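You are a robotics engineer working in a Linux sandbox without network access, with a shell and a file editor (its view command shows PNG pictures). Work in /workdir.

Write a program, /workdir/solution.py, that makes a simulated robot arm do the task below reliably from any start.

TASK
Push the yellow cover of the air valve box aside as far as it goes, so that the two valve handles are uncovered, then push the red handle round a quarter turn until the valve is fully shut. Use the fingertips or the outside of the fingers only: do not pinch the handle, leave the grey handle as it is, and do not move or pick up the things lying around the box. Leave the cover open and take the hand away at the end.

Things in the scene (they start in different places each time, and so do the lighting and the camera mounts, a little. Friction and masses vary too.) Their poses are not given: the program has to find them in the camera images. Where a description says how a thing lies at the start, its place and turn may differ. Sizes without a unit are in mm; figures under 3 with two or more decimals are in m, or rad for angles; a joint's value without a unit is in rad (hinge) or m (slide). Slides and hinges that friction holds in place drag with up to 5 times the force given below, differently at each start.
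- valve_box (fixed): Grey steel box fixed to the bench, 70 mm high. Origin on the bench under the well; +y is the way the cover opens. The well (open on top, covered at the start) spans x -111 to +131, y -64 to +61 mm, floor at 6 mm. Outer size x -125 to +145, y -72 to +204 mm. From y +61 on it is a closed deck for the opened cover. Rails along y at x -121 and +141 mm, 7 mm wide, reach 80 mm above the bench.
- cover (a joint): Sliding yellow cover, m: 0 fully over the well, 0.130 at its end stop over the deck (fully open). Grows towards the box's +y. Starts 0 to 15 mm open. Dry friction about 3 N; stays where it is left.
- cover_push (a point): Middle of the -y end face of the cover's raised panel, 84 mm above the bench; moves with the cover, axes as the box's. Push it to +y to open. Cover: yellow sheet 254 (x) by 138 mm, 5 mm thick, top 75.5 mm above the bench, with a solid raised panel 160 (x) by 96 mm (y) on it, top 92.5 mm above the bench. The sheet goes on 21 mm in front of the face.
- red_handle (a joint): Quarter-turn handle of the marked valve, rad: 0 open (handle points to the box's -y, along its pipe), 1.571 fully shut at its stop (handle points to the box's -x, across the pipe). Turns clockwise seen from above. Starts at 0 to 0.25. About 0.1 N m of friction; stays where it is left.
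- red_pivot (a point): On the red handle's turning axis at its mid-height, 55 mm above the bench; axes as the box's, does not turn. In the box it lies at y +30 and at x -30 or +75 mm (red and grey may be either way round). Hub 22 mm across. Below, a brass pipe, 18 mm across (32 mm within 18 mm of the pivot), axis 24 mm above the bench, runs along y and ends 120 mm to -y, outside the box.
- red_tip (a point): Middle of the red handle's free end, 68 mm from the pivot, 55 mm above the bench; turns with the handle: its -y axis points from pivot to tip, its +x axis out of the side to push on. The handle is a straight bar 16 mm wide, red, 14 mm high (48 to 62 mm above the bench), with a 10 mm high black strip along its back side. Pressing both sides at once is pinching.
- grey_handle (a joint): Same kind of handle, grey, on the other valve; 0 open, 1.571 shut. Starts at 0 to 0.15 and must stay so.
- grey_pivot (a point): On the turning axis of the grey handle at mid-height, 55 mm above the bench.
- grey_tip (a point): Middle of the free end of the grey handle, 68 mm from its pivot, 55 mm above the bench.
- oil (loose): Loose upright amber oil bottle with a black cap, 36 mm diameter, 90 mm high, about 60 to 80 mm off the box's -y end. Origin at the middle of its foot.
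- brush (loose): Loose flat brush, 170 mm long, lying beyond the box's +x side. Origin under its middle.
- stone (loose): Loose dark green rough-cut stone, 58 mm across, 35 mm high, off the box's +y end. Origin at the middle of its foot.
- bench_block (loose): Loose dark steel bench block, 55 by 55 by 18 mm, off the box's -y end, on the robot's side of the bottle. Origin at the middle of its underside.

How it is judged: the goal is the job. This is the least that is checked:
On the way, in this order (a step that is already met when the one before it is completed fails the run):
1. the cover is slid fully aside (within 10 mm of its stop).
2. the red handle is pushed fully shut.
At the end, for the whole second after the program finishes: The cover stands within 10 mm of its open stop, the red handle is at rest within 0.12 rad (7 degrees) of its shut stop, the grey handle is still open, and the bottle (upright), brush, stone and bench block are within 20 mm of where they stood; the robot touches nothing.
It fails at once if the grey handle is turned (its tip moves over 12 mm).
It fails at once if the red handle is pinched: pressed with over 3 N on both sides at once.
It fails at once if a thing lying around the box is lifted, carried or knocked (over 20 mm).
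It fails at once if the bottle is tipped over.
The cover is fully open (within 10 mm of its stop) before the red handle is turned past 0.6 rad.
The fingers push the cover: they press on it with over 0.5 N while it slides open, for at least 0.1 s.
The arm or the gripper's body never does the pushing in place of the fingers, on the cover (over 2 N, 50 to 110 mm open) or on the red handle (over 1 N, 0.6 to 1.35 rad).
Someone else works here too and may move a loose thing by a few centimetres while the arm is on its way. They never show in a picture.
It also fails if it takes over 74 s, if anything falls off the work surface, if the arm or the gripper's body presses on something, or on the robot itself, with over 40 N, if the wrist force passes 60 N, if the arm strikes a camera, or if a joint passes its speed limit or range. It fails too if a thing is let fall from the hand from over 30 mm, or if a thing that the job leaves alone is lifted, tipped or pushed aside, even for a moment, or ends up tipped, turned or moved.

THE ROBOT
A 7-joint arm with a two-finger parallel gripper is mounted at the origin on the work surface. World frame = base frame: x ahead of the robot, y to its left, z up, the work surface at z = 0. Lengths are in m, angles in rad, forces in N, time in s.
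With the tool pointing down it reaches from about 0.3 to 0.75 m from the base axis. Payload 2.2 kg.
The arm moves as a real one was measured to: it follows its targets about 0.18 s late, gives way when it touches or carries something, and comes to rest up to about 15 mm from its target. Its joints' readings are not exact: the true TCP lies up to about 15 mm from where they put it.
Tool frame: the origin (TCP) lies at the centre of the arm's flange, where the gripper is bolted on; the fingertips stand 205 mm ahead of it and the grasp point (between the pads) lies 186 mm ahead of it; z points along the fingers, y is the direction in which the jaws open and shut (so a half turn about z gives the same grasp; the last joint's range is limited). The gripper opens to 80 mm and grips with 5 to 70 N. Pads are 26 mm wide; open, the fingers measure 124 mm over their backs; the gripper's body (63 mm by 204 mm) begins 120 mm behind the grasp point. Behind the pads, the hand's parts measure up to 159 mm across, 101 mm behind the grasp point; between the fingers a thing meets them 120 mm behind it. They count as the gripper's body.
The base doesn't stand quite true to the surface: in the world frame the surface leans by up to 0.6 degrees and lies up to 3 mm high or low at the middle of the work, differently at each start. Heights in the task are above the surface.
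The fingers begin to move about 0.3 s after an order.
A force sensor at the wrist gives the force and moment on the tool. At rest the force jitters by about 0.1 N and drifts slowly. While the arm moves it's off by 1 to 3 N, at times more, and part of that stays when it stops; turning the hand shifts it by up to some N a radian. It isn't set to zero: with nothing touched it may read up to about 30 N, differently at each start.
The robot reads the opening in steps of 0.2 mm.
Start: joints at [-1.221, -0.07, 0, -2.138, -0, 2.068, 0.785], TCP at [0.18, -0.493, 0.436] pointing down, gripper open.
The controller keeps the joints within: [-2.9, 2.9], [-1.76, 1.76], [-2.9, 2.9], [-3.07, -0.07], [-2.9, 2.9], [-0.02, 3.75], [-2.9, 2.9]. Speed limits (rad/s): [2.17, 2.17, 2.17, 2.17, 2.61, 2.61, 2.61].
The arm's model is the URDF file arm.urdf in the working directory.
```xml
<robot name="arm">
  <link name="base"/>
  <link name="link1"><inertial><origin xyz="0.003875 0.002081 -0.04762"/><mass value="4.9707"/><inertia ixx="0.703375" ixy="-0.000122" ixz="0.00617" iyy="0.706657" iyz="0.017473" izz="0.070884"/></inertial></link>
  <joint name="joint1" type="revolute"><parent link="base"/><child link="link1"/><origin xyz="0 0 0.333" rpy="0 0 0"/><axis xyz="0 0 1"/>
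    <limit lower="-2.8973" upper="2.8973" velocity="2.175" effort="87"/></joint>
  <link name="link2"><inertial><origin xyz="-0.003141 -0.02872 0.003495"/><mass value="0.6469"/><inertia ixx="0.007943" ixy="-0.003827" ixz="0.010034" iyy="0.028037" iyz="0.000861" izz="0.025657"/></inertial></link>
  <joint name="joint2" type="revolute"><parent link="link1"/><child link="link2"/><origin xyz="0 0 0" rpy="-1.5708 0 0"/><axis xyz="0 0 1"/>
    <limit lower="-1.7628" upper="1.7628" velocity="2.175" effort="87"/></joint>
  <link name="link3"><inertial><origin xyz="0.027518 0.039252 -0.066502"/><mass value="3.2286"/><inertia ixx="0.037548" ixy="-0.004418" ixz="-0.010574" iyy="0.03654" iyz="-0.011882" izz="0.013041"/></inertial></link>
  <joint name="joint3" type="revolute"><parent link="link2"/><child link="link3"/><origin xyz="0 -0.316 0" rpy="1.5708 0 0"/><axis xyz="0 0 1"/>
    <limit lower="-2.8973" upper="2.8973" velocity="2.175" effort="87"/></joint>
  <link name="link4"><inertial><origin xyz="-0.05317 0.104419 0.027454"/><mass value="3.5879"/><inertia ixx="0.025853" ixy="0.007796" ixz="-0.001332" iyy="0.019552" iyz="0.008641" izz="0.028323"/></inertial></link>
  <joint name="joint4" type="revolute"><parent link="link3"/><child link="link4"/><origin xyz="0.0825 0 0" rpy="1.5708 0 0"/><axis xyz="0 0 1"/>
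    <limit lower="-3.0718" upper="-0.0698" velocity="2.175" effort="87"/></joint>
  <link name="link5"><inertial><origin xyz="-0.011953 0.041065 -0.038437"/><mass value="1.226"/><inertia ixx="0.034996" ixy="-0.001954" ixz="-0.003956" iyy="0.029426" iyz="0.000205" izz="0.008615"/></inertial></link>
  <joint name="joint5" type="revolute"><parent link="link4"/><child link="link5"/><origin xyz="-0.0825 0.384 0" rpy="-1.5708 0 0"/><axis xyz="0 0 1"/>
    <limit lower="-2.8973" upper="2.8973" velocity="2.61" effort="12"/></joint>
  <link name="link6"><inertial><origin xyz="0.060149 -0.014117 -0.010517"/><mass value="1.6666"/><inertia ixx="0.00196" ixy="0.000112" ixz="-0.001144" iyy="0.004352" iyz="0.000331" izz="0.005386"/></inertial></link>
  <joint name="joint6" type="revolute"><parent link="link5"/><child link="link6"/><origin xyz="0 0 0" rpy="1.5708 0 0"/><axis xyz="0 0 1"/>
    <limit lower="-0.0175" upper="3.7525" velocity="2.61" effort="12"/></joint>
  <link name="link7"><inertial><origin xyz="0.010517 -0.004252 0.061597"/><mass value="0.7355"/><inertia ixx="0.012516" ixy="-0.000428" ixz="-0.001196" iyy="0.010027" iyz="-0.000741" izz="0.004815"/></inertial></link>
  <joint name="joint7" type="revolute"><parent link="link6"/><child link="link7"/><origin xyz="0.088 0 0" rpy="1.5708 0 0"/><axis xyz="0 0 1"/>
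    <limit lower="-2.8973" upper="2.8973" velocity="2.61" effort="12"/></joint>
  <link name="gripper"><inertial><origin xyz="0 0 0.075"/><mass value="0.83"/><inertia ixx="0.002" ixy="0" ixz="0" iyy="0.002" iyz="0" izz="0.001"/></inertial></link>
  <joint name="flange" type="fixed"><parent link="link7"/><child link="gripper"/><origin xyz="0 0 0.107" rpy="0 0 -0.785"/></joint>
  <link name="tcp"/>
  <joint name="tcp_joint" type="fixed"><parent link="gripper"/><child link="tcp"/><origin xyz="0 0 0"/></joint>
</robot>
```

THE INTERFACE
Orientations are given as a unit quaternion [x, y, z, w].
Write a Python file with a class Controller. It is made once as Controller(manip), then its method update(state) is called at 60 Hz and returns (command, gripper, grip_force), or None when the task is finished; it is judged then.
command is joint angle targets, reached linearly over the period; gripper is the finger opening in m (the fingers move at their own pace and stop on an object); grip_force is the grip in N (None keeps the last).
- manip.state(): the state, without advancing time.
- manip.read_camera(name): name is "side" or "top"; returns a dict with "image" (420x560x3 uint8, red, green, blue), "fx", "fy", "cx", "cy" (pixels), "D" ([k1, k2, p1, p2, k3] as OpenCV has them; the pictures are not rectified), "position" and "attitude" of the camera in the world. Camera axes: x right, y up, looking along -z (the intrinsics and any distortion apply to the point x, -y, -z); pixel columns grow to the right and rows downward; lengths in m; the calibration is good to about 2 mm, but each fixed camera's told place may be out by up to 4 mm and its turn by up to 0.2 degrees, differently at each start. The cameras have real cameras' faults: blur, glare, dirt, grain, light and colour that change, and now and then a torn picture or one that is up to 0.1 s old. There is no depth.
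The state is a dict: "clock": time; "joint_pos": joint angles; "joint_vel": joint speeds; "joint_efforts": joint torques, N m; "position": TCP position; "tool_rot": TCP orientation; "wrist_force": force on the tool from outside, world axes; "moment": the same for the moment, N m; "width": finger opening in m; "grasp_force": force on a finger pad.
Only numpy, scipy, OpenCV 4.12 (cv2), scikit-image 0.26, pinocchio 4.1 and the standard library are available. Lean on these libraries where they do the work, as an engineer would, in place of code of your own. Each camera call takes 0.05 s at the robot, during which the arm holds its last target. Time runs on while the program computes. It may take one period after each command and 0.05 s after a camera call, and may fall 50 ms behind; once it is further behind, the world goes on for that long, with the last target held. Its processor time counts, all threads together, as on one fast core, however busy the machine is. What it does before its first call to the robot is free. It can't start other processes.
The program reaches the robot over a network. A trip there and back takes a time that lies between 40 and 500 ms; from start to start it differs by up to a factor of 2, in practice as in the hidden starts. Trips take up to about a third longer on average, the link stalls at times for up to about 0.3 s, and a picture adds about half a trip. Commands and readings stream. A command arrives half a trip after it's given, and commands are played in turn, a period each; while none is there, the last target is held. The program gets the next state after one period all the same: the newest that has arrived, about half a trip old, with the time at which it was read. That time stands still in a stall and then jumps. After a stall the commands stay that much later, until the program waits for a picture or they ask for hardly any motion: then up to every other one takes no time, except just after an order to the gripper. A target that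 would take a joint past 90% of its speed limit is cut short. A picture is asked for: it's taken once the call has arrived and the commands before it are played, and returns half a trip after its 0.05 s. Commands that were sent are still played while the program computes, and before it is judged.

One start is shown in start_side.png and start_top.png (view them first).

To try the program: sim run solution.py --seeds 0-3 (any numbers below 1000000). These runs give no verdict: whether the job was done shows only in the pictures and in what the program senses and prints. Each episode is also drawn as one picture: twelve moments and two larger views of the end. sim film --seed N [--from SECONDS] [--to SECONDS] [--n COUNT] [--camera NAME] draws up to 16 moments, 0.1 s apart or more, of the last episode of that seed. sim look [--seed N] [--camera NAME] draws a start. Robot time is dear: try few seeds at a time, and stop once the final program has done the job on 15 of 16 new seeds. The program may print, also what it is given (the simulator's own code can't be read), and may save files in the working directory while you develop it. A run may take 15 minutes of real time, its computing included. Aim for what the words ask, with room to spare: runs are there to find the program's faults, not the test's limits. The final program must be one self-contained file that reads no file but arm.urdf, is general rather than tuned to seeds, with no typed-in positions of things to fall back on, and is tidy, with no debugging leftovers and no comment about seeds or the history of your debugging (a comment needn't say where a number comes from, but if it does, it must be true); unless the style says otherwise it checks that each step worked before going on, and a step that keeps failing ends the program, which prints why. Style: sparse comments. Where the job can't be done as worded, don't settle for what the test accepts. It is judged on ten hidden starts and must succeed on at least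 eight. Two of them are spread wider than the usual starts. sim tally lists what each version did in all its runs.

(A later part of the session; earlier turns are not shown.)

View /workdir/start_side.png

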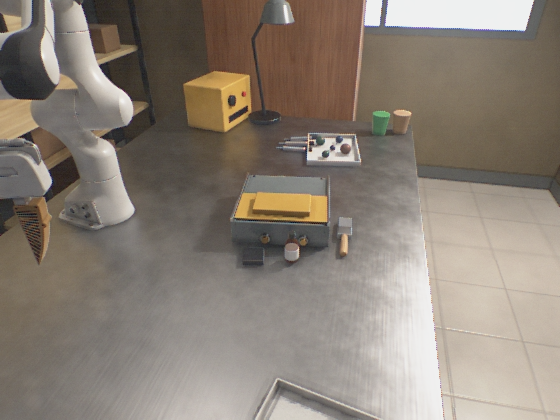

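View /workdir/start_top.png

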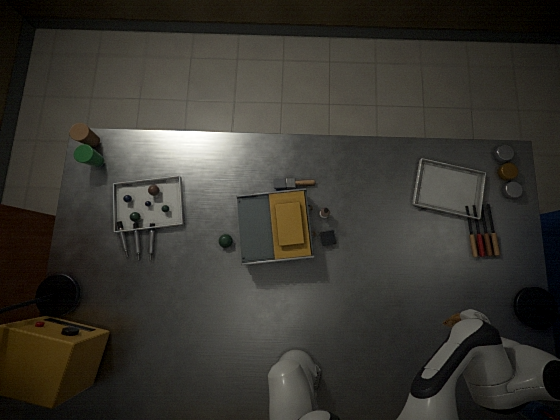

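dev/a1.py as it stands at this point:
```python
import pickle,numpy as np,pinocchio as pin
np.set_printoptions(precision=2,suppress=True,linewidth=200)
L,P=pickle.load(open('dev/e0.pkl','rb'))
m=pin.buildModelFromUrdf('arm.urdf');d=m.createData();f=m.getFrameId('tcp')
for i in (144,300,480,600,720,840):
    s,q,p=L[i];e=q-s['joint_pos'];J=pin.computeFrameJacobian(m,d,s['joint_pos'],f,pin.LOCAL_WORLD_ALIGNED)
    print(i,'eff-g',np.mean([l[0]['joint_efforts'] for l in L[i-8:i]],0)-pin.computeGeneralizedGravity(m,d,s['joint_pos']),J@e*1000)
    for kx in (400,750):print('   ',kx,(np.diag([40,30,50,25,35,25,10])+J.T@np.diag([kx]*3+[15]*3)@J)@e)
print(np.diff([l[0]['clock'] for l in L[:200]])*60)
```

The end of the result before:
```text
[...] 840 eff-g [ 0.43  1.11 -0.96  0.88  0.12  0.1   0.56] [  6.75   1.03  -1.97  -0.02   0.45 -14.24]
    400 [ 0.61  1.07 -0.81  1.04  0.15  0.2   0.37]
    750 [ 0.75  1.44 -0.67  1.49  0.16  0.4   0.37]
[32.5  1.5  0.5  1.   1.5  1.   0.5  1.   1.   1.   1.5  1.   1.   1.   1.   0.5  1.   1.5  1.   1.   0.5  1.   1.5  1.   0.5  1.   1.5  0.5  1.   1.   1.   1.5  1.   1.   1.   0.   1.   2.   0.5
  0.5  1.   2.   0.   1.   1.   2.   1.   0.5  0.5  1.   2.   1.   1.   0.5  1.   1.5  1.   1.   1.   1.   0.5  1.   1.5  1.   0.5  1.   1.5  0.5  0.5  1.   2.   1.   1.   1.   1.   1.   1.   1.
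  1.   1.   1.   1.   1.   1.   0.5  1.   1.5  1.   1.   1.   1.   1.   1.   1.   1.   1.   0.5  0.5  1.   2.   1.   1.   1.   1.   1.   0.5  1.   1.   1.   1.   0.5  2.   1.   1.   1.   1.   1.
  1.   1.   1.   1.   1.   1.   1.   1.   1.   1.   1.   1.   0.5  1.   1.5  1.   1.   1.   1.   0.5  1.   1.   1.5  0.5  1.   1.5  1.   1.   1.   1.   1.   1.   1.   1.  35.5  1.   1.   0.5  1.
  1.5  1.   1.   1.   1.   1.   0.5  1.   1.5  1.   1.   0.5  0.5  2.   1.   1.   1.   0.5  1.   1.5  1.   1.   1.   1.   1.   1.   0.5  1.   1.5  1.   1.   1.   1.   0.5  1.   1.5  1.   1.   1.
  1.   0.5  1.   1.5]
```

```bash
cd /workdir; cat > solution.py <<'E'
"""Slide the valve box's cover open, then push the red handle shut with closed fingers.

The top camera finds the cover and the handle. Touching the cover's panel tells how far
the arm's readings are from the camera's view, before the fingers enter the narrow well.
"""
from collections import deque

import cv2
import numpy as np
import pinocchio as pin
from scipy.ndimage import map_coordinates
from scipy.optimize import minimize
from scipy.spatial.transform import Rotation

DT = 1 / 60
X, Y, Z = np.eye(3)

COVER_HALF = np.array([0.127, 0.069])
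PANEL_HALF = np.array([0.080, 0.048])
SHEET_TOP, PANEL_TOP, HANDLE_TOP = 0.0755, 0.0925, 0.062
COVER_TRAVEL, COVER_START_MAX = 0.130, 0.015
OPEN_COVER_CENTRE = np.array([0.010, 0.1285, 0.0])
PIVOTS = np.array([[-0.030, 0.030, 0.0], [0.075, 0.030, 0.0]])
HANDLE_HALF_WIDTH = 0.008
SHUT = np.pi / 2

TIP_LENGTH, FINGER_HALF_WIDTH = 0.205, 0.013
GRIP_FORCE = 50.0
TRAVEL_Z, HOVER_Z, PROBE_Z, COVER_PUSH_Z, HANDLE_PUSH_Z = 0.16, 0.11, 0.083, 0.081, 0.043
LEVER = 0.050
TOUCH_FORCE, MAX_PUSH_FORCE = 4.0, 30.0

# Approximate model of the arm's give and joint friction.
JOINT_STIFFNESS = np.diag([40.0, 30, 50, 25, 35, 25, 10])
FLANGE_STIFFNESS = np.diag([400.0, 400, 400, 15, 15, 15])
JOINT_FRICTION = np.array([0.4, 0.85, 0.7, 0.95, 0.25, 0.3, 0.4])
TRIM_GAIN = np.array([200.0, 200, 300, 8, 8, 6])
TRIM_LIMIT = np.array([12.0, 12, 12, 2, 2, 1])
ARM_LAG = 0.2


class StepFailed(Exception):
    pass


class Frame:
    """A frame on the bench: an origin and a turn about the vertical."""

    def __init__(self, x, y, yaw):
        self.origin = np.array([x, y, 0.0])
        self.yaw = yaw
        self.rot = pin.utils.rotate("z", yaw)

    def world(self, points):
        return self.origin + np.asarray(points) @ self.rot.T

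    def local(self, points):
        return (np.asarray(points) - self.origin) @ self.rot


class View:
    """The median of a few top pictures, sampled at world points."""

    def __init__(self, shots):
        self.camera = shots[0]
        self.rot = Rotation.from_quat(self.camera["attitude"]).as_matrix() * [1, -1, -1]
        image = np.median([shot["image"] for shot in shots], axis=0).astype(np.float32)
        r, g, b = cv2.split(cv2.GaussianBlur(image, (0, 0), 0.6))
        self.grey = (r + g + b) / 3
        self.yellow = np.minimum(r, g) - b
        self.red = (r - g - np.abs(g - b)) / (self.grey + 30)

    def sample(self, channel, points):
        cam = self.camera
        rays = (points - cam["position"]) @ self.rot
        x, y = rays[..., 0] / rays[..., 2], rays[..., 1] / rays[..., 2]
        k1, k2, p1, p2, k3 = cam["D"]
        r2 = x * x + y * y
        scale = 1 + r2 * (k1 + r2 * (k2 + r2 * k3)) + 2 * (p1 * y + p2 * x)
        cols = cam["cx"] + cam["fx"] * (x * scale + p2 * r2)
        rows = cam["cy"] + cam["fy"] * (y * scale + p1 * r2)
        return map_coordinates(channel, [rows, cols], order=1, mode="nearest")


def grid(xs, ys, z):
    x, y = np.meshgrid(xs, ys, indexing="ij")
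    return np.stack([x, y, np.full_like(x, z)], axis=-1)


def rough_cover_pose(view):
    """Match a yellow rectangle of the cover's size over the arm's reach."""
    step, half = 0.006, 28
    bench = grid(np.arange(0.1, 1.0, step), np.arange(-0.6, 0.6, step), SHEET_TOP)
    plan = view.sample(view.yellow / (view.grey + 30), bench)
    span = step * np.arange(-half, half + 1)
    best = (-1.0, None)
    for yaw in np.radians(np.arange(-90, 90, 5)):
        local = Frame(0, 0, yaw).local(grid(span, span, 0))[..., :2]
        template = np.all(np.abs(local) < COVER_HALF, axis=-1).astype(np.float32)
        scores = cv2.matchTemplate(plan, template, cv2.TM_CCOEFF_NORMED)
        _, score, _, (j, i) = cv2.minMaxLoc(scores)
        if score > best[0]:
            best = (score, np.r_[bench[i + half, j + half, :2], yaw])
    return best


def deck_evidence(view, cover):
    """Strength of the rails' edges on the cover's +y side."""
    across, along = np.arange(0.115, 0.150, 0.002), np.arange(0.090, 0.180, 0.003)
    strips = [view.sample(view.grey, cover.world(grid(side * across, along, SHEET_TOP)))
              for side in (-1, 1)]
    return sum(np.abs(np.median(np.diff(strip, axis=0), axis=1)).sum() for strip in strips)


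def find_cover(view):
    """The frame under the cover's centre, with the box's axes, or None."""
    score, pose = rough_cover_pose(view)
    if score < 0.6:
        return None

    def outline(grow):
        u = np.linspace(-0.93, 0.93, 50)
        (a, b), ends = COVER_HALF, np.array([-1.0, 1.0])
        return np.vstack([grid(a * u, (b + grow) * ends, SHEET_TOP).reshape(-1, 3),
                          grid((a + grow) * ends, b * u, SHEET_TOP).reshape(-1, 3)])

    rings = np.array([outline(grow) for grow in (-0.005, -0.002, 0.002, 0.005)])

    def cost(p):
        yellow = view.sample(view.yellow, Frame(*p).world(rings))
        return yellow[2:].mean() - yellow[:2].mean()

    simplex = pose + np.vstack([np.zeros(3), np.diag([0.004, 0.004, 0.04])])
    x, y, yaw = minimize(cost, pose, method="Nelder-Mead",
                         options={"initial_simplex": simplex, "fatol": 0.01}).x
    return max(Frame(x, y, yaw), Frame(x, y, yaw - np.copysign(np.pi, yaw)),
               key=lambda cover: deck_evidence(view, cover))


def find_red_handle(view, box, pivot):
    """How much red bar there is at this pivot, and its angle."""
    angles = np.arange(-0.3, SHUT + 0.3, 0.01)
    along = -np.arange(0.024, 0.065, 0.003)
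    bar = grid(np.linspace(-0.007, 0.007, 5), along, HANDLE_TOP)
    points = np.array([Frame(*pivot[:2], -angle).world(bar) for angle in angles])
    redness = view.sample(view.red, box.world(points)).mean(axis=(1, 2))
    redness -= np.median(redness)
    near = np.abs(angles - angles[redness.argmax()]) < 0.3
    weights = near * np.maximum(redness - redness.max() / 2, 1e-9)
    return redness.max(), np.average(angles, weights=weights)


def finger_half_thickness(height):
    """Half the closed fingers' wedge, at a height above the tips."""
    return 0.003 + 0.5 * height


def ease(u):
    return u * u * (3 - 2 * u)


class Arm:
    """Fingertip motions, as generators that yield once per control period."""

    def __init__(self):
        self.model = pin.buildModelFromUrdf("arm.urdf")
        self.data = self.model.createData()
        self.flange = self.model.getFrameId("tcp")
        self.q = None
        self.delay = 2 * ARM_LAG
        self.trim = np.zeros(6)
        self.thrust = np.zeros(3)
        self.slip = np.zeros(7)
        self.forces = deque(maxlen=6)
        self.clock, self.stale = -1.0, 0

    def kinematics(self, q):
        """Fingertip place, tool rotation and the Jacobians of flange and fingertip."""
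        flange = pin.computeFrameJacobian(self.model, self.data, q, self.flange,
                                          pin.LOCAL_WORLD_ALIGNED)
        pose = pin.updateFramePlacement(self.model, self.data, self.flange)
        reach = TIP_LENGTH * pose.rotation[:, 2]
        tip = np.vstack([flange[:3] - pin.skew(reach) @ flange[3:], flange[3:]])
        return pose.translation + reach, pose.rotation.copy(), flange, tip

    def sense(self, state):
        q = np.array(state["joint_pos"], dtype=float)
        self.tip, self.rot = self.kinematics(q)[:2]
        self.forces.append(np.array(state["wrist_force"]))
        self.force = np.mean(self.forces, axis=0)
        self.stale = self.stale + 1 if state["clock"] == self.clock else 0
        self.live = self.stale < 3
        self.clock = state["clock"]
        if self.q is None:
            self.q = q
            self.target = self.tip.copy()
            self.yaw = np.arctan2(self.rot[1, 0], self.rot[0, 0])
            self.past = deque([self.target] * 90, maxlen=90)

    def attitude(self):
        return pin.utils.rotate("z", self.yaw) * [1, -1, -1]

    def command(self):
        """Joint targets: inverse kinematics, plus the lead that friction and load call for."""
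        before = self.q.copy()
        free = [0, 1, 3, 4, 5, 6]
        for _ in range(2):
            tip, rot, flange_jac, tip_jac = self.kinematics(self.q)
            error = np.r_[self.target - tip, pin.log3(self.attitude() @ rot.T)]
            jac = tip_jac[:, free]
            self.q[free] += np.linalg.solve(jac.T @ jac + 1e-4 * np.eye(6), jac.T @ error)
        low, high = self.model.lowerPositionLimit + 0.05, self.model.upperPositionLimit - 0.05
        self.q = np.clip(self.q, low, high)
        self.past.append(self.target)
        self.slip = np.clip(self.slip + (self.q - before) / 0.002, -1, 1)
        wrench = self.trim + np.r_[self.thrust, 0, 0, 0]
        torque = JOINT_FRICTION * self.slip + tip_jac.T @ wrench
        stiffness = JOINT_STIFFNESS + flange_jac.T @ FLANGE_STIFFNESS @ flange_jac
        return np.clip(self.q + np.linalg.solve(stiffness, torque), low, high)

    def integrate(self, error, weight=1.0):
        if self.live:
            twist = np.r_[np.clip(error, -0.015, 0.015), pin.log3(self.attitude() @ self.rot.T)]
            step = weight * TRIM_GAIN * twist * DT / self.delay
            self.trim = np.clip(self.trim + step, -TRIM_LIMIT, TRIM_LIMIT)

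    def track(self):
        """Trim out the tracking error, except in fast motion, where it is mostly timing."""
        lag = round(self.delay / DT)
        speed = np.linalg.norm(self.target - self.past[-lag - 10]) / ((lag + 10) * DT)
        self.integrate(self.past[-lag] - self.tip, 1 / (1 + (speed / 0.04) ** 2))

    def move(self, goal, speed=0.15, yaw=None):
        start, start_yaw = self.target, self.yaw
        turn = 0.0 if yaw is None else yaw - start_yaw
        duration = 0.3 + max(np.linalg.norm(goal - start) / speed, abs(turn) / 1.1)
        for u in ease(np.linspace(0, 1, round(duration / DT))):
            self.target, self.yaw = start + u * (goal - start), start_yaw + u * turn
            self.track()
            yield

    def settle(self, tolerance=0.002, timeout=1.5):
        for tick in range(round((self.delay + timeout) / DT)):
            if tick * DT > self.delay and np.linalg.norm(self.target - self.tip) < tolerance:
                return
            self.track()
            yield
        if np.linalg.norm(self.target - self.tip) > 0.012:
            raise StepFailed("the arm does not reach its target")

    def relax(self, trim):
        """Take the load off a contact, leaving the fingertips where they are."""
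        here, start, loaded, thrust = self.tip, self.target, self.trim, self.thrust
        for u in ease(np.linspace(0, 1, 20)):
            self.target = start + u * (here - start)
            self.trim, self.thrust = loaded + u * (trim - loaded), (1 - u) * thrust
            yield
        self.past.extend([here] * len(self.past))

    def feel(self, goal, speed=0.03):
        """Move towards the goal. Return where something was touched, or None."""
        start, zero, trim = self.target, self.force, self.trim
        length = np.linalg.norm(goal - start)
        way = (goal - start) / length
        run = 0.0
        while run < length + speed * (self.delay + 0.2):
            run += speed * DT * self.live
            self.target = start + min(run, length) * way
            self.track()
            yield
            if (zero - self.force) @ way > TOUCH_FORCE:
                contact = self.tip
                yield from self.relax(trim)
                return contact
        return None

    def push_to_stop(self, path, stop_zone, speed):
        """Push along a path whose last stop_zone metres hold an end stop.

        Return where the stop was met, or None if the push jammed early or met nothing.
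        """
        arc = np.r_[0, np.cumsum(np.linalg.norm(np.diff(path, axis=0), axis=1))]
        marks = np.arange(0, arc[-1], 0.0002)
        points = np.column_stack([np.interp(marks, arc, axis) for axis in path.T])
        tangents = np.gradient(points, marks, axis=0)
        zero, trim = self.force, self.trim
        sent = deque([0.0], maxlen=round(self.delay / DT))
        reached = deque(maxlen=20)
        drags, run, thrust, stop = [], 0.0, 0.0, None
        deadline = self.clock + arc[-1] / speed + 6
        while self.clock < deadline:
            yield
            if not self.live:
                continue
            i = np.linalg.norm(points - self.tip, axis=1).argmin()
            reached.append(marks[i])
            resistance = (zero - self.force) @ tangents[i]
            overloaded = np.linalg.norm(self.force - zero) > MAX_PUSH_FORCE
            if marks[i] < arc[-1] - stop_zone or not drags:
                drags.append(resistance)
            elif np.ptp(reached) < 0.0015 and (overloaded or resistance > np.median(drags[-60:]) + 6):
                stop = self.tip
                break
            if overloaded or marks[i] > arc[-1] - 0.003:
                break
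            lag = sent[0] - marks[i]
            run = min(run + speed * DT * np.clip((0.02 - lag) / 0.012, 0, 1), marks[-1])
            sent.append(run)
            thrust += TRIM_GAIN[0] * np.clip(lag, -0.015, 0.015) * DT / self.delay
            self.target = points[np.abs(marks - run).argmin()]
            self.thrust = thrust * tangents[np.abs(marks - run + lag).argmin()]
            self.integrate(points[i] - self.tip)
        yield from self.relax(trim)
        return stop


class Controller:
    def __init__(self, manip):
        cv2.setNumThreads(1)
        self.manip = manip
        self.arm = Arm()
        self.offset = np.zeros(3)  # The arm's reading of a place minus the camera's.
        self.job = self.run()

    def update(self, state):
        self.width = state["width"]
        self.arm.sense(state)
        try:
            next(self.job)
        except StopIteration:
            return None
        return self.arm.command(), 0.0, GRIP_FORCE

    def run(self):
        try:
            cover, _ = yield from self.see_cover()
            yield from self.touch_panel(cover)
            box, view = yield from self.open_cover(cover)
            yield from self.shut_valve(box, view)
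            print("Done: the cover is open and the red valve is shut.")
        except StepFailed as failure:
            print(f"Giving up: {failure}.")
            yield from self.rise(TRAVEL_Z)

    def place(self, frame, point):
        return frame.world(point) + self.offset

    def calibrate(self, frame, axis, contact, expected):
        """Correct the offset from a contact whose coordinate along the axis is known."""
        error = frame.local(contact - self.offset) @ axis - expected
        if abs(error) > 0.03:
            raise StepFailed("touch and camera disagree on where the cover is")
        self.offset = self.offset + error * frame.rot @ axis

    def look(self, count=3):
        before = self.arm.clock
        shots = [self.manip.read_camera("top") for _ in range(count)]
        yield
        # A picture takes 0.05 s and about one and a half network trips.
        trip = ((self.arm.clock - before) / count - 0.05) / 1.5
        self.arm.delay = ARM_LAG + np.clip(trip, 0.04, 0.6)
        return View(shots)

    def see_cover(self):
        for _ in range(3):
            view = yield from self.look()
            cover = find_cover(view)
            if cover is not None:
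                return cover, view
        raise StepFailed("the cover is not to be seen")

    def rise(self, height):
        lift = max(height + self.offset[2] - self.arm.target[2], 0)
        yield from self.arm.move(self.arm.target + lift * Z)

    def withdraw(self, box):
        """Lift the hand and swing it out of the top camera's view of the box."""
        yield from self.rise(TRAVEL_Z)
        bearing = min(np.arctan2(box.origin[1], box.origin[0]), 0.15) - 0.5
        aside = Frame(0, 0, bearing).world([0.48, 0, TRAVEL_Z + 0.04])
        yield from self.arm.move(aside, speed=0.3)
        yield from self.arm.settle(tolerance=0.02)

    def touch_panel(self, cover):
        """Find the offset in height and across the box from the panel's top and side."""
        arm = self.arm
        yield from arm.move(self.place(cover, (PANEL_TOP + 0.035) * Z), 0.3, cover.yaw + np.pi / 2)
        yield from arm.settle(tolerance=0.005)
        if self.width > 0.004:
            raise StepFailed("the fingers did not close")
        contact = yield from arm.feel(self.place(cover, (PANEL_TOP - 0.035) * Z))
        if contact is None:
            raise StepFailed("the top of the cover was not felt")
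        self.calibrate(cover, Z, contact, PANEL_TOP)
        yield from self.touch_side(cover, 1)

    def touch_side(self, cover, side):
        arm = self.arm
        beside = side * (PANEL_HALF[0] + 0.03)
        yield from self.rise(HOVER_Z)
        yield from arm.move(self.place(cover, [beside, 0, HOVER_Z]))
        yield from arm.move(self.place(cover, [beside, 0, PROBE_Z]), speed=0.05)
        yield from arm.settle()
        contact = yield from arm.feel(self.place(cover, [beside - side * 0.065, 0, PROBE_Z]))
        if contact is None:
            raise StepFailed("the side of the cover's panel was not felt")
        depth = PANEL_TOP + self.offset[2] - contact[2]
        self.calibrate(cover, X, contact, side * (PANEL_HALF[0] + finger_half_thickness(depth)))
        yield from arm.move(arm.target + cover.rot @ [side * 0.005, 0, HOVER_Z - PROBE_Z])

    def open_cover(self, start):
        cover = start
        for _ in range(3):
            opened = start.local(cover.origin)[1]
            stop = yield from self.push_cover(cover, COVER_TRAVEL - opened)
            yield from self.withdraw(start)
            cover, view = yield from self.see_cover()
            opened = start.local(cover.origin)[1]
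            if stop is not None and opened > COVER_TRAVEL - COVER_START_MAX - 0.005:
                print(f"The cover slid {1000 * opened:.0f} mm, up to its stop.")
                self.calibrate(cover, Y, stop, -PANEL_HALF[1] - FINGER_HALF_WIDTH)
                return Frame(*cover.world(-OPEN_COVER_CENTRE)[:2], cover.yaw), view
        raise StepFailed("the cover does not open up to its stop")

    def push_cover(self, cover, travel):
        arm = self.arm
        face = -PANEL_HALF[1] - FINGER_HALF_WIDTH
        # Come down close to the panel, to keep clear of the bottle; step back on landing on it.
        for gap in (0.012, 0.022, 0.032):
            yield from arm.move(self.place(cover, [0, face - gap, HOVER_Z]))
            yield from arm.settle(tolerance=0.003)
            start = self.place(cover, [0, face - gap, COVER_PUSH_Z])
            if (yield from arm.feel(start)) is None:
                break
            yield from self.rise(HOVER_Z)
        else:
            raise StepFailed("the fingers find no room in front of the cover's panel")
        end = self.place(cover, [0, face + travel + 0.035, COVER_PUSH_Z])
        stop = yield from arm.push_to_stop(np.array([start, end]), stop_zone=0.07, speed=0.045)
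        yield from arm.move(arm.target + cover.rot @ [0, -0.01, 0.006])
        return stop

    def see_red_handle(self, box, view):
        for _ in range(3):
            redness, angles = np.transpose([find_red_handle(view, box, p) for p in PIVOTS])
            if redness.max() > max(0.05, 2 * redness.min()):
                return PIVOTS[redness.argmax()], angles[redness.argmax()]
            view = yield from self.look()
        raise StepFailed("the red handle is not to be seen")

    def shut_valve(self, box, view):
        pivot, angle = yield from self.see_red_handle(box, view)
        for _ in range(3):
            stop = yield from self.push_handle(box, pivot, angle)
            yield from self.withdraw(box)
            _, angle = yield from self.see_red_handle(box, (yield from self.look()))
            print(f"The red handle is seen at {angle:.2f} rad.")
            if stop is not None and angle > SHUT - 0.09:
                return
        raise StepFailed("the red handle does not turn up to its stop")

    def push_handle(self, box, pivot, angle):
        """Carry the fingers' leading corner round the pivot, against the handle's side."""
        arm = self.arm
        corner = [HANDLE_HALF_WIDTH, -LEVER, HANDLE_PUSH_Z]
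        centre = [finger_half_thickness(HANDLE_TOP - HANDLE_PUSH_Z), -FINGER_HALF_WIDTH, 0]
        path = [Frame(*pivot[:2], -a).world(corner) + centre
                for a in np.linspace(min(angle, SHUT) - 0.22, SHUT, 60)]
        path = self.place(box, path + [path[-1] + 0.025 * Y])
        yield from arm.move(path[0] + (HOVER_Z + 0.02 - HANDLE_PUSH_Z) * Z, speed=0.3)
        yield from arm.move(path[0] + (PANEL_TOP - HANDLE_PUSH_Z) * Z)
        yield from arm.settle()
        if (yield from arm.feel(path[0])) is not None:
            return None
        stop = yield from arm.push_to_stop(path, stop_zone=0.037, speed=0.03)
        yield from arm.move(arm.target + box.rot @ [0, -0.008, 0.003])
        return stop
E
cat > dev/tail.py <<'E'

import pickle, os, time
np.set_printoptions(precision=1, suppress=True)
_C = Controller
class Controller(_C):
    def __init__(s, m):
        super().__init__(m); s.log=[]; s.shots=[]; s.cov=[]
        rc=m.read_camera
        class M:
            def read_camera(_,n):
                c=rc(n); s.shots.append(c); return c
        s.manip=M()
    def see_cover(s):
        r=yield from super().see_cover(); s.cov.append((*r[0].origin[:2],r[0].yaw))
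        print(f't{s.arm.clock:.1f} cover',r[0].origin*1000,round(np.degrees(r[0].yaw),1),'delay',round(s.arm.delay,2)); return r
    def calibrate(s,f,a,c,e):
        super().calibrate(f,a,c,e); print(f't{s.arm.clock:.1f} off',s.offset@f.rot*1000,'contact',f.local(c-s.offset)*1000)
    def see_red_handle(s,b,v):
        print('red',[tuple(round(float(x),3) for x in find_red_handle(v,b,p)) for p in PIVOTS])
        return (yield from super().see_red_handle(b,v))
    #EXTRA
    def update(s,st):
        r=super().update(st)
        g=s.job;n=[]
        while g is not None and g.gi_frame: n.append(g.gi_code.co_name); g=g.gi_yieldfrom
        a=s.arm
        s.log.append(dict(t=a.clock,n=n[-2:],tip=a.tip,tg=a.target,f=a.force,trim=a.trim,th=a.thrust,off=s.offset,rot=pin.log3(a.attitude()@a.rot.T),st=st))
        if r is None:
            k=len([f for f in os.listdir('dev') if f.startswith('log')]); fn=f'dev/log_{int(s.cov[0][0]*1e4) if s.cov else k}.pkl'
            pickle.dump((s.log,s.shots,s.cov),open(fn,'wb')); print(fn)
        return r
E
cat solution.py dev/tail.py | sed 's/    #EXTRA/    def touch_side(s,c,side):\n        yield from super().touch_side(c,-1)\n        yield from super().touch_side(c,1)/' > dev/try.py
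cat > dev/vis.py <<'E'
import sys,pickle,time;sys.path.insert(0,'.')
from solution import *
L,P=pickle.load(open('dev/e0.pkl','rb'));cam=P[0][1];out=[]
for i in range(int(sys.argv[1]),int(sys.argv[2])):
    im=cv2.imread(f'pics/look_{i}.png');t=time.time();v=View([dict(cam,image=im[...,::-1])]);c=find_cover(v)
    if c is None: print(i,'NONE',rough_cover_pose(v));c=Frame(*rough_cover_pose(v)[1])
    print(i,round(rough_cover_pose(v)[0],2),c.origin.round(3),round(np.degrees(c.yaw)),round(deck_evidence(v,c)),round(deck_evidence(v,Frame(*c.origin[:2],c.yaw+np.pi))),round(time.time()-t,2))
    g=c.world(grid(np.arange(-.15,.15,.002),np.arange(-.2,.22,.002),SHEET_TOP))
    o=np.dstack([v.sample(im[...,k],g) for k in range(3)]).copy()
    for a in(-1,1):
        for b in(-1,1):cv2.circle(o,(round(100+a*34.5),round(75+b*63.5)),1,(0,0,255),-1)
    out.append(o)
cv2.imwrite('z.png',np.vstack([np.hstack(out[i:i+8]) for i in range(0,len(out),8)]))
E
python3 dev/vis.py 13 37
```

View /workdir/z.png

```text
13 0.96 [0.576 0.142 0.   ] 4 333 30 0.06
14 0.95 [ 0.584 -0.122  0.   ] -16 118 30 0.05
15 0.96 [ 0.486 -0.093  0.   ] -5 148 56 0.04
16 0.96 [0.53  0.021 0.   ] -6 136 32 0.04
17 0.96 [ 0.525 -0.051  0.   ] 4 297 7 0.04
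18 0.96 [ 0.566 -0.085  0.   ] 17 228 32 0.04
19 0.96 [ 0.6   -0.063  0.   ] -24 252 17 0.04
20 0.97 [0.602 0.142 0.   ] -5 118 39 0.04
21 0.94 [ 0.474 -0.19   0.   ] -18 254 29 0.04
22 0.97 [ 0.523 -0.166  0.   ] -40 278 24 0.04
23 0.95 [ 0.528 -0.164  0.   ] -17 191 70 0.04
24 0.97 [0.516 0.003 0.   ] -31 237 6 0.04
25 0.95 [ 0.597 -0.107  0.   ] -7 160 8 0.04
26 0.97 [ 0.533 -0.006  0.   ] 30 312 20 0.04
27 0.97 [ 0.54  -0.075  0.   ] -36 199 8 0.04
28 0.97 [0.508 0.018 0.   ] 25 364 28 0.04
29 0.97 [ 0.623 -0.107  0.   ] -2 212 31 0.04
30 0.97 [ 0.564 -0.013  0.   ] 3 290 38 0.04
31 0.96 [0.561 0.075 0.   ] -14 194 26 0.04
32 0.96 [ 0.63  -0.019  0.   ] 17 199 14 0.04
33 0.97 [ 0.561 -0.045  0.   ] -30 239 15 0.04
34 0.96 [ 0.647 -0.081  0.   ] 7 169 21 0.04
35 0.96 [ 0.57  -0.075  0.   ] -36 304 32 0.04
36 0.97 [ 0.501 -0.037  0.   ] -10 109 17 0.04
```

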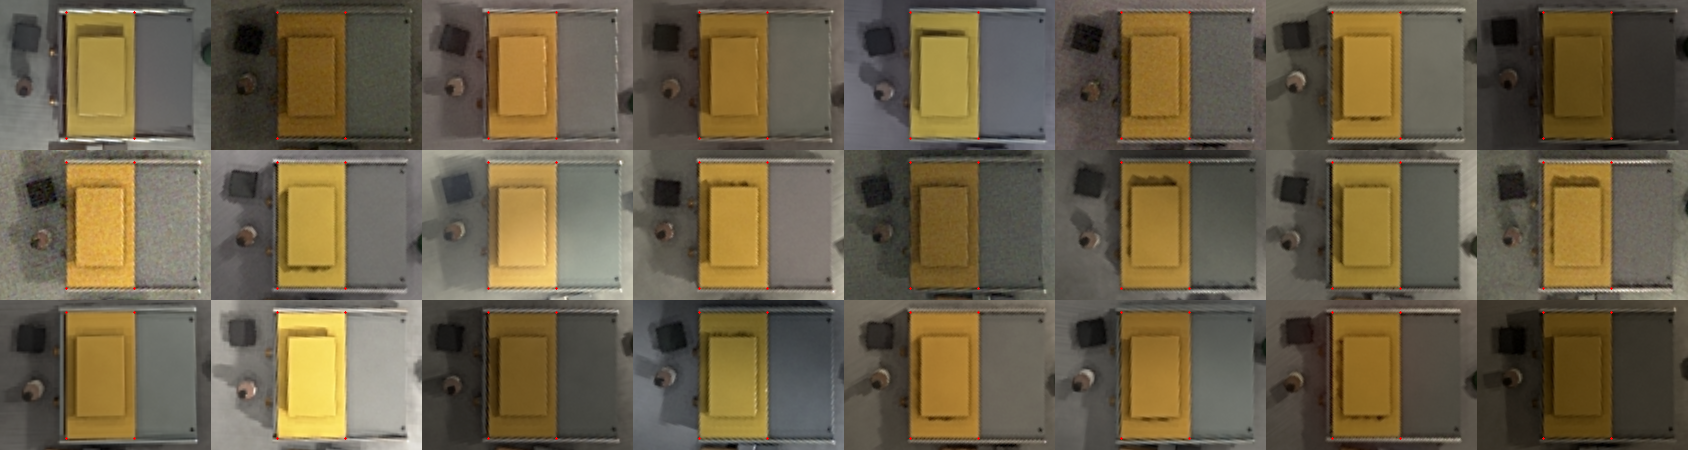

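```bash
cd /workdir; sim run dev/try.py --seeds 0; cat > dev/tr.py <<'E'
import sys,pickle;sys.path.insert(0,'.')
from solution import *
np.set_printoptions(precision=1,suppress=True,linewidth=200,formatter={'float':lambda x:f'{x:6.1f}'})
L,S,C=pickle.load(open(sys.argv[1],'rb'));F=Frame(*C[0]);t0,t1=(map(float,sys.argv[3:5]) if len(sys.argv)>3 else (0,99))
z=next(l['f'] for l in L if 'feel' in l['n'])
for l in L[::int(sys.argv[2])]:
  if t0<=l['t']<=t1:print(f"{l['t']:5.1f}",(l['n'] or [''])[-1][:6].ljust(6),F.local(l['tip']-l['off'])*1000,'e',(l['tip']-l['tg'])@F.rot*1000,'F',(l['f']-z)@F.rot,'tr',l['trim'][:3]@F.rot,f"{np.linalg.norm(l['th']):.0f} {np.degrees(np.linalg.norm(l['rot'])):.1f}")
E
python3 dev/tr.py $(ls -t dev/log*|head -1) 18
```

```text
seed 0: ran (30.11 s, 0.05 s of it while the program computed)
  peaks (forces smoothed over 0.04 s; joint_speed as a share of its limit): {'wrist_N': 27.92, 'joint_speed': 0.34}
  printed:
    t0.8 cover [ 572.1 -142.     0. ] -21.6 delay 0.35
    t5.4 off [0.  0.  9.4] contact [ 0.   0.1 92.5]
    t10.1 off [8.5 0.  9.4] contact [-87.5   1.   83.4]
    t15.6 off [5.  0.  9.4] contact [87.1 -1.2 84.3]
    t28.1 cover [616.2 -30.3   0. ] 158.5 delay 0.37
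    The cover slid 120 mm, up to its stop.
    Giving up: touch and camera disagree on where the cover is.
    dev/log_5721.pkl
seed 0 drawn, picture: /workdir/pics/film_2_0.png
1 run
  0.0 look   [-235.3 -471.0  232.3] e [   0.0    0.0    0.0] F [   0.2    1.1    0.2] tr [   0.0    0.0    0.0] 0 0.1
  1.1 move   [-235.3 -471.0  232.3] e [  -8.5  -17.0    3.8] F [   0.2    1.0    0.1] tr [  -0.0    0.0    0.0] 0 5.0
  1.4 move   [-228.8 -461.1  230.4] e [ -26.4  -55.8   12.7] F [  -1.0    0.9   -0.3] tr [  -0.0    0.0   -0.0] 0 16.4
  1.7 move   [-204.6 -417.9  220.9] e [ -37.5  -83.3   19.0] F [  -0.0    0.7    1.2] tr [  -0.0    0.0   -0.0] 0 24.7
  2.0 move   [-170.0 -349.1  206.3] e [ -44.0  -97.0   22.7] F [   0.9    0.8    0.3] tr [  -0.0    0.0   -0.0] 0 29.5
  2.3 move   [-132.5 -268.5  189.7] e [ -48.7 -100.9   24.9] F [   0.0    1.3    1.1] tr [  -0.0    0.0   -0.0] 0 31.4
  2.6 move   [ -93.3 -179.6  171.3] e [ -47.8  -88.4   23.5] F [  -1.6   -0.4    0.4] tr [  -0.0    0.0   -0.0] 0 28.4
  2.9 move   [ -57.5 -100.5  153.8] e [ -41.2  -67.8   19.1] F [   0.3    0.2    0.2] tr [  -0.0    0.0   -0.1] 0 22.3
  3.2 move   [ -27.3  -37.8  139.4] e [ -26.2  -35.5   11.4] F [  -0.3    0.1   -0.1] tr [   0.0    0.0   -0.1] 0 12.6
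  3.5 settle [  -7.2   -1.3  129.7] e [  -7.2   -1.3    2.2] F [  -0.1    0.7    0.1] tr [   0.2   -0.1   -0.2] 0 2.2
  3.8 feel   [  -0.4    4.8  127.1] e [  -0.4    4.8    0.1] F [   0.0    0.0    0.0] tr [   0.5   -0.8   -0.1] 0 0.9
  4.1 feel   [   0.6    2.8  127.9] e [   0.6    2.8    9.9] F [  -0.1    0.2    0.4] tr [   0.4   -1.4   -0.2] 0 1.1
  4.4 feel   [  -0.1    1.2  122.4] e [  -0.1    1.2   13.4] F [  -0.5    0.1    0.1] tr [   0.4   -1.6   -0.5] 0 0.9
  4.7 feel   [  -0.1    0.4  111.7] e [  -0.1    0.4   11.7] F [   0.2   -0.2    0.2] tr [   0.4   -1.7   -0.8] 0 0.8
  5.0 feel   [  -0.3    0.1  102.5] e [  -0.3    0.1   11.5] F [   0.3    0.3    0.5] tr [   0.5   -1.7   -1.0] 0 0.8
  5.3 relax  [  -0.0    0.1  101.6] e [  -0.0    0.0    1.9] F [  -2.4   -0.2    7.7] tr [   0.5   -0.9   -0.3] 0 0.8
  5.6 move   [   0.1    0.2   93.0] e [   0.1    0.1   -8.3] F [  -1.5   -0.3    2.6] tr [   0.5   -0.8   -0.2] 0 0.8
  5.9 move   [   1.4    1.0   96.0] e [   3.5    0.9  -14.0] F [   0.2   -0.2   -0.1] tr [   0.4   -0.8   -0.2] 0 0.9
  6.2 move   [   2.6    1.2  109.5] e [  37.8    1.1   -0.5] F [  -0.3   -0.1    0.8] tr [   0.3   -0.9    0.2] 0 1.0
  6.5 move   [ -18.6    0.8  108.6] e [  63.6    0.8   -1.4] F [  -0.2   -0.4   -0.5] tr [   0.1   -0.9    0.1] 0 1.1
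  6.8 move   [ -63.2    1.4  108.8] e [  46.4    1.4   -1.2] F [   0.4   -0.4    0.3] tr [  -0.0   -0.9    0.2] 0 1.3
  7.1 move   [-100.6    0.9  110.3] e [   9.4    0.9    6.3] F [  -0.4    0.0    0.7] tr [  -0.5   -1.0    0.2] 0 1.3
  7.4 move   [-109.6   -0.0  106.1] e [   0.4   -0.0   16.4] F [   0.1    0.2    0.5] tr [  -0.8   -1.0    0.2] 0 1.2
  7.7 settle [-111.9   -0.4   94.6] e [  -1.9   -0.4   11.6] F [  -0.4    0.0    0.1] tr [  -0.7   -1.0   -0.1] 0 1.0
  8.0 settle [-112.0   -0.4   83.7] e [  -2.0   -0.4    0.7] F [  -0.3    0.2    0.2] tr [  -0.4   -0.9   -0.3] 0 1.0
  8.3 feel   [-111.2   -0.2   82.6] e [  -9.2   -0.2   -0.4] F [   0.0    0.1    0.3] tr [  -0.1   -0.9   -0.3] 0 0.8
  8.6 feel   [-106.2    0.6   84.3] e [ -13.2    0.6    1.3] F [  -0.2   -0.0   -0.1] tr [   0.1   -0.9   -0.3] 0 0.7
  8.9 feel   [ -96.1    1.7   84.5] e [ -12.1    1.7    1.5] F [  -0.3   -0.1   -0.3] tr [   0.4   -1.0   -0.6] 0 0.8
  9.2 feel   [ -86.2    1.5   83.9] e [ -11.2    1.5    0.9] F [   0.1   -0.1    0.3] tr [   0.5   -1.2   -0.8] 0 0.7
  9.4 feel   [ -79.0    1.1   83.5] e [ -12.5    1.1    0.5] F [  -2.2    0.5    1.6] tr [   0.6   -1.3   -0.9] 0 0.5
  9.8 relax  [ -79.0    1.0   83.3] e [ -16.8    0.8    0.3] F [  -5.0    0.3    2.3] tr [   0.9   -1.4   -0.8] 0 0.8
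 10.1 move   [ -87.4    0.9   83.3] e [   0.2   -0.1   -0.5] F [  -7.2    0.7    3.9] tr [  -0.4   -0.9   -0.4] 0 1.4
 10.4 move   [ -88.5    0.9   83.5] e [   3.1   -0.1  -21.5] F [  -0.7    0.1    0.8] tr [  -0.3   -0.9   -0.3] 0 0.9
 10.7 move   [ -87.1    1.1   95.8] e [   5.5    0.1  -14.6] F [   1.0   -0.3    0.5] tr [  -0.4   -0.9   -0.1] 0 0.3
 11.0 move   [ -88.3    1.1  112.5] e [  -0.6    0.1    2.1] F [   0.2   -0.0    0.3] tr [  -1.0   -0.9    0.1] 0 0.5
 11.3 move   [ -88.9    1.0  112.2] e [ -34.0    0.2    1.9] F [  -0.4   -0.0   -0.0] tr [  -1.3   -0.9   -0.2] 0 0.4
 11.6 move   [ -70.7    2.7  113.2] e [ -67.0    2.2    3.0] F [  -0.9   -0.3   -0.1] tr [  -1.2   -1.0   -0.2] 0 0.4
 11.9 move   [ -25.0    2.3  114.6] e [ -75.9    2.0    4.5] F [  -0.4   -1.1    0.4] tr [  -1.1   -1.0   -0.3] 0 0.5
 12.2 move   [  29.1    1.4  114.0] e [ -64.7    1.4    4.0] F [   0.5   -0.1   -0.1] tr [  -1.0   -1.0   -0.3] 0 0.5
 12.5 move   [  74.0    1.0  112.6] e [ -36.0    1.0    2.6] F [  -1.2    0.8    0.6] tr [  -0.8   -1.0   -0.4] 0 0.3
 12.8 move   [ 102.5    1.1  110.0] e [  -7.5    1.1    8.3] F [   0.1    0.1    0.3] tr [  -0.0   -1.1   -0.5] 0 0.2
 13.1 move   [ 105.3    1.2  104.2] e [  -4.7    1.2   16.5] F [   0.1    0.2    0.4] tr [   0.5   -1.2   -0.4] 0 0.1
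 13.4 settle [ 107.8    1.1   92.2] e [  -2.2    1.1    9.2] F [   0.2    0.2    0.2] tr [   0.8   -1.3   -0.7] 0 0.2
 13.7 feel   [ 109.4    0.8   82.8] e [  -0.1    0.8   -0.2] F [  -0.1    0.0   -0.2] tr [   1.0   -1.5   -0.9] 0 0.2
 14.0 feel   [ 109.7    0.5   82.6] e [   9.2    0.5   -0.4] F [  -0.2    0.0    0.4] tr [   1.0   -1.6   -0.8] 0 0.3
 14.3 feel   [ 107.6    0.3   82.3] e [  16.1    0.3   -0.7] F [   0.1    0.2    0.2] tr [   0.7   -1.6   -0.7] 0 0.3
 14.6 feel   [  98.8   -0.7   82.3] e [  16.3   -0.7   -0.7] F [   0.2    0.1    0.3] tr [   0.0   -1.6   -0.6] 0 0.2
 14.9 feel   [  88.4   -1.5   82.2] e [  14.9   -1.5   -0.8] F [  -0.2   -0.2   -0.0] tr [  -0.5   -1.5   -0.5] 0 0.1
 15.2 feel   [  83.9   -1.2   83.9] e [  19.4   -1.2    0.9] F [   3.0    0.1    0.4] tr [  -1.2   -1.3   -0.4] 0 0.6
 15.5 relax  [  82.4   -0.9   86.3] e [   2.3    0.1    2.2] F [   6.6   -0.2    0.5] tr [   0.6   -1.4   -0.8] 0 1.6
 15.8 move   [  86.4   -0.9   87.1] e [  -2.6    0.3   -7.8] F [   1.8    0.0    0.3] tr [   1.1   -1.5   -1.4] 0 1.4
 16.1 move   [  87.6   -0.9   89.7] e [  -4.4    0.4  -21.5] F [   0.2    0.1   -0.3] tr [   1.1   -1.5   -1.6] 0 0.5
 16.4 move   [  93.0   -0.8  107.5] e [  20.4   15.6   -3.5] F [   0.2   -0.4    0.6] tr [   1.1   -1.5   -1.2] 0 0.5
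 16.7 move   [  86.6   -9.0  108.9] e [  51.2   36.4   -1.5] F [  -0.1    0.5    0.3] tr [   1.0   -1.6   -1.1] 0 0.2
 17.0 move   [  61.2  -34.0  107.7] e [  56.3   35.2   -2.4] F [   1.0   -0.2    0.1] tr [   0.8   -1.6   -1.0] 0 0.2
 17.3 settle [  25.8  -63.1  108.7] e [  25.8    9.9   -1.3] F [  -0.2   -0.4    0.1] tr [   0.5   -1.7   -1.0] 0 0.3
 17.6 settle [   4.5  -74.7  109.5] e [   4.5   -1.7   -0.5] F [  -0.8    0.4   -0.7] tr [  -0.6   -1.7   -0.8] 0 0.3
 17.9 feel   [  -0.1  -74.8  108.4] e [  -0.1   -1.8    5.4] F [   0.0    0.5    0.1] tr [  -0.9   -1.4   -0.6] 0 0.4
 18.2 feel   [  -2.2  -74.8  105.3] e [  -2.2   -1.8   11.3] F [  -0.1   -0.2    0.1] tr [  -0.7   -1.1   -0.4] 0 0.5
 18.5 feel   [  -2.3  -74.8   97.3] e [  -2.3   -1.8   12.3] F [  -0.3    0.1    0.4] tr [  -0.5   -1.0   -0.6] 0 0.4
 18.8 feel   [  -1.5  -74.8   87.9] e [  -1.5   -1.8    6.9] F [  -0.0    0.3    0.8] tr [  -0.2   -0.7   -0.9] 0 0.3
 19.1 feel   [  -0.9  -74.8   80.5] e [  -0.9   -1.8   -0.5] F [  -0.1   -0.2    0.0] tr [  -0.0   -0.5   -1.2] 0 0.2
 19.4 push_t [  -0.3  -74.4   80.3] e [  -0.3  -10.4   -0.7] F [  -0.1    0.1    0.1] tr [   0.0   -0.2   -1.0] 0 0.1
 19.7 push_t [  -0.1  -67.8   80.4] e [  -0.1  -17.4   -0.6] F [  -0.3    0.2    0.0] tr [   0.1   -0.1   -0.8] 0 0.5
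 20.0 push_t [  -0.1  -66.0   80.4] e [  -0.1  -27.6   -0.6] F [  -0.8   -7.6    1.5] tr [   0.1   -0.1   -0.7] 1 0.4
 20.3 push_t [   0.0  -64.5   80.5] e [   0.0  -27.9   -0.5] F [  -2.7  -12.3    3.5] tr [   0.1   -0.1   -0.5] 4 0.8
 20.6 push_t [  -0.0  -56.5   80.6] e [  -0.0  -19.9   -0.4] F [  -1.0  -12.0    1.3] tr [   0.1   -0.1   -0.4] 6 0.8
 20.9 push_t [  -0.1  -52.0   80.7] e [  -0.1  -18.4   -0.3] F [   0.4  -12.2   -0.6] tr [   0.1   -0.1   -0.3] 9 0.9
 21.2 push_t [  -0.0  -45.9   80.8] e [  -0.0  -19.7   -0.2] F [   0.8  -12.2   -0.6] tr [   0.1   -0.1   -0.3] 11 0.9
 21.5 push_t [   0.0  -34.2   80.9] e [   0.0  -20.6   -0.1] F [   0.3  -12.3   -1.0] tr [   0.1   -0.1   -0.2] 13 0.9
 21.8 push_t [   0.1  -18.8   80.9] e [   0.1  -18.6   -0.1] F [   0.4  -11.7   -0.8] tr [   0.1   -0.1   -0.2] 14 0.9
 22.1 push_t [   0.1   -1.9   81.0] e [   0.1  -15.3    0.0] F [   0.4  -12.3   -0.7] tr [   0.1   -0.1   -0.2] 14 0.7
 22.4 push_t [   0.1   12.2   81.1] e [   0.1   -7.8    0.1] F [  -0.1  -11.6   -1.2] tr [   0.1   -0.1   -0.2] 13 0.6
 22.7 push_t [   0.1   17.9   81.1] e [   0.1  -15.7    0.1] F [  -0.2  -12.3   -0.5] tr [   0.0   -0.1   -0.2] 13 0.5
 23.0 push_t [   0.1   27.2   81.2] e [   0.1  -19.8    0.2] F [  -1.1  -12.2   -0.4] tr [   0.0   -0.1   -0.3] 13 0.5
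 23.3 push_t [   0.1   40.5   81.3] e [   0.1  -20.1    0.3] F [  -0.6  -12.3   -0.1] tr [  -0.0   -0.1   -0.3] 14 0.5
 23.6 push_t [   0.1   56.0   81.4] e [   0.1  -18.0    0.4] F [   0.5  -11.7   -0.4] tr [  -0.0   -0.1   -0.4] 15 0.5
 23.9 push_t [  -0.0   57.3   81.4] e [  -0.0  -28.3    0.4] F [   0.1  -20.4    0.5] tr [  -0.0   -0.1   -0.5] 16 0.5
 24.1 relax  [  -0.1   57.6   81.4] e [  -0.1   -0.6    0.0] F [  -0.3  -24.5    0.6] tr [  -0.0   -0.4   -1.1] 0 0.7
 24.5 move   [  -0.1   57.2   81.5] e [  -0.0    7.5   -4.5] F [  -0.5  -24.3    1.5] tr [   0.0   -0.4   -1.1] 0 1.0
 24.8 move   [   0.3   55.3   81.0] e [   0.3    8.0  -15.3] F [  -0.5   -0.4    0.4] tr [  -0.0   -0.4   -0.9] 0 0.6
 25.1 move   [   2.3   49.4   83.9] e [   2.4    2.1  -51.5] F [   0.1    0.2   -0.2] tr [  -0.1   -0.7   -0.5] 0 0.6
 25.4 move   [   3.0   46.3   98.1] e [   3.0   -1.0  -61.9] F [  -0.7   -0.1   -0.5] tr [  -0.1   -0.7   -0.1] 0 0.6
 25.7 move   [   2.9   46.2  141.3] e [  18.3   31.2  -22.1] F [  -0.7   -0.3    0.3] tr [  -0.2   -0.7    0.8] 0 0.7
 26.0 move   [   2.1   44.7  163.7] e [  56.2  111.6   -8.0] F [  -0.2    0.6    0.9] tr [  -0.3   -0.7    1.0] 0 1.0
 26.3 move   [ -13.2    1.6  164.6] e [  86.0  163.4  -16.9] F [  -0.3    1.3   -0.0] tr [  -0.3   -0.7    1.0] 0 0.5
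 26.6 move   [ -53.2  -93.8  176.8] e [  80.0  139.7  -12.1] F [  -0.1    0.9    0.6] tr [  -0.3   -0.8    1.0] 0 0.5
 26.9 settle [-100.9 -188.2  187.5] e [  40.3   62.3   -3.1] F [  -2.4   -0.4   -0.1] tr [  -0.4   -0.9    1.0] 0 0.5
 28.1 move   [-139.1 -253.6  192.8] e [   2.1   -3.1    2.2] F [  -0.5   -0.5    0.5] tr [  -0.6   -1.1    0.9] 0 0.5
 28.4        [-139.1 -253.6  192.8] e [   2.1   -3.1    2.1] F [  -0.1    0.2    0.3] tr [  -1.0   -0.7    0.4] 0 0.5
```

```bash
cd /workdir; python3 - <<'E'
s=open('solution.py').read()
s=s.replace('''def find_cover(view):
    """The frame under the cover's centre, with the box's axes, or None."""''','''def find_cover(view, known_yaw=None):
    """The frame under the cover's centre, with the box's axes, or None.

    Without a known yaw the cover is taken to be shut, with the deck on its +y side.
    """''')
s=s.replace('''    return max(Frame(x, y, yaw), Frame(x, y, yaw - np.copysign(np.pi, yaw)),
               key=lambda cover: deck_evidence(view, cover))
''','''    both_ways = Frame(x, y, yaw), Frame(x, y, yaw - np.copysign(np.pi, yaw))
    if known_yaw is None:
        return max(both_ways, key=lambda cover: deck_evidence(view, cover))
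    return max(both_ways, key=lambda cover: np.cos(cover.yaw - known_yaw))
''')
s=s.replace("def see_cover(self):","def see_cover(self, known_yaw=None):").replace("cover = find_cover(view)","cover = find_cover(view, known_yaw)").replace("cover, view = yield from self.see_cover()","cover, view = yield from self.see_cover(start.yaw)")
s=s.replace("0.003 + 0.5 * height","0.002 + 0.45 * height")
open('solution.py','w').write(s)
t=open('dev/tail.py').read().replace("see_cover(s)","see_cover(s,*a)").replace("see_cover()","see_cover(*a)");open('dev/tail.py','w').write(t)
E
cat > dev/well.py <<'E'
import sys,pickle;sys.path.insert(0,'.')
from solution import *
out=[];st=.0008 if len(sys.argv)>2 else .0004
for fn in sys.argv[1:]:
    L,S,C=pickle.load(open(fn,'rb'));c=find_cover(View(S[-3:]),C[0][2]);b=Frame(*c.world(-OPEN_COVER_CENTRE)[:2],c.yaw)
    for sh in (S[3:6],S[-3:]):
        v=View(sh);im=np.median([s['image'] for s in sh],0)[...,::-1]
        g=b.world(grid(np.arange(-.14,.16,st),np.arange(-.1,.22,st),HANDLE_TOP))
        o=np.dstack([v.sample(im[...,k],g) for k in range(3)]);o=(255*(o/o.max())**.7).astype('u1').copy()
        for p in PIVOTS:
            r,a=find_red_handle(v,b,p);print(fn,round(r,3),round(a,3))
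            for q in [p,p-.068*X,p-.068*Y]:cv2.circle(o,(round((q[1]+.1)/st),round((q[0]+.14)/st)),2,(0,255,0),-1)
        cv2.putText(o,fn[8:12],(5,15),0,.5,(255,255,255));out.append(o)
n=min(len(out),4)
while len(out)%n:out.append(out[0]*0)
cv2.imwrite('z.png',np.vstack([np.hstack(out[i:i+n]) for i in range(0,len(out),n)]))
E
python3 dev/well.py dev/log_5721.pkl
```

View /workdir/z.png

```text
dev/log_5721.pkl 0.118 1.728
dev/log_5721.pkl 0.332 0.093
dev/log_5721.pkl 0.118 1.728
dev/log_5721.pkl 0.332 0.093
```

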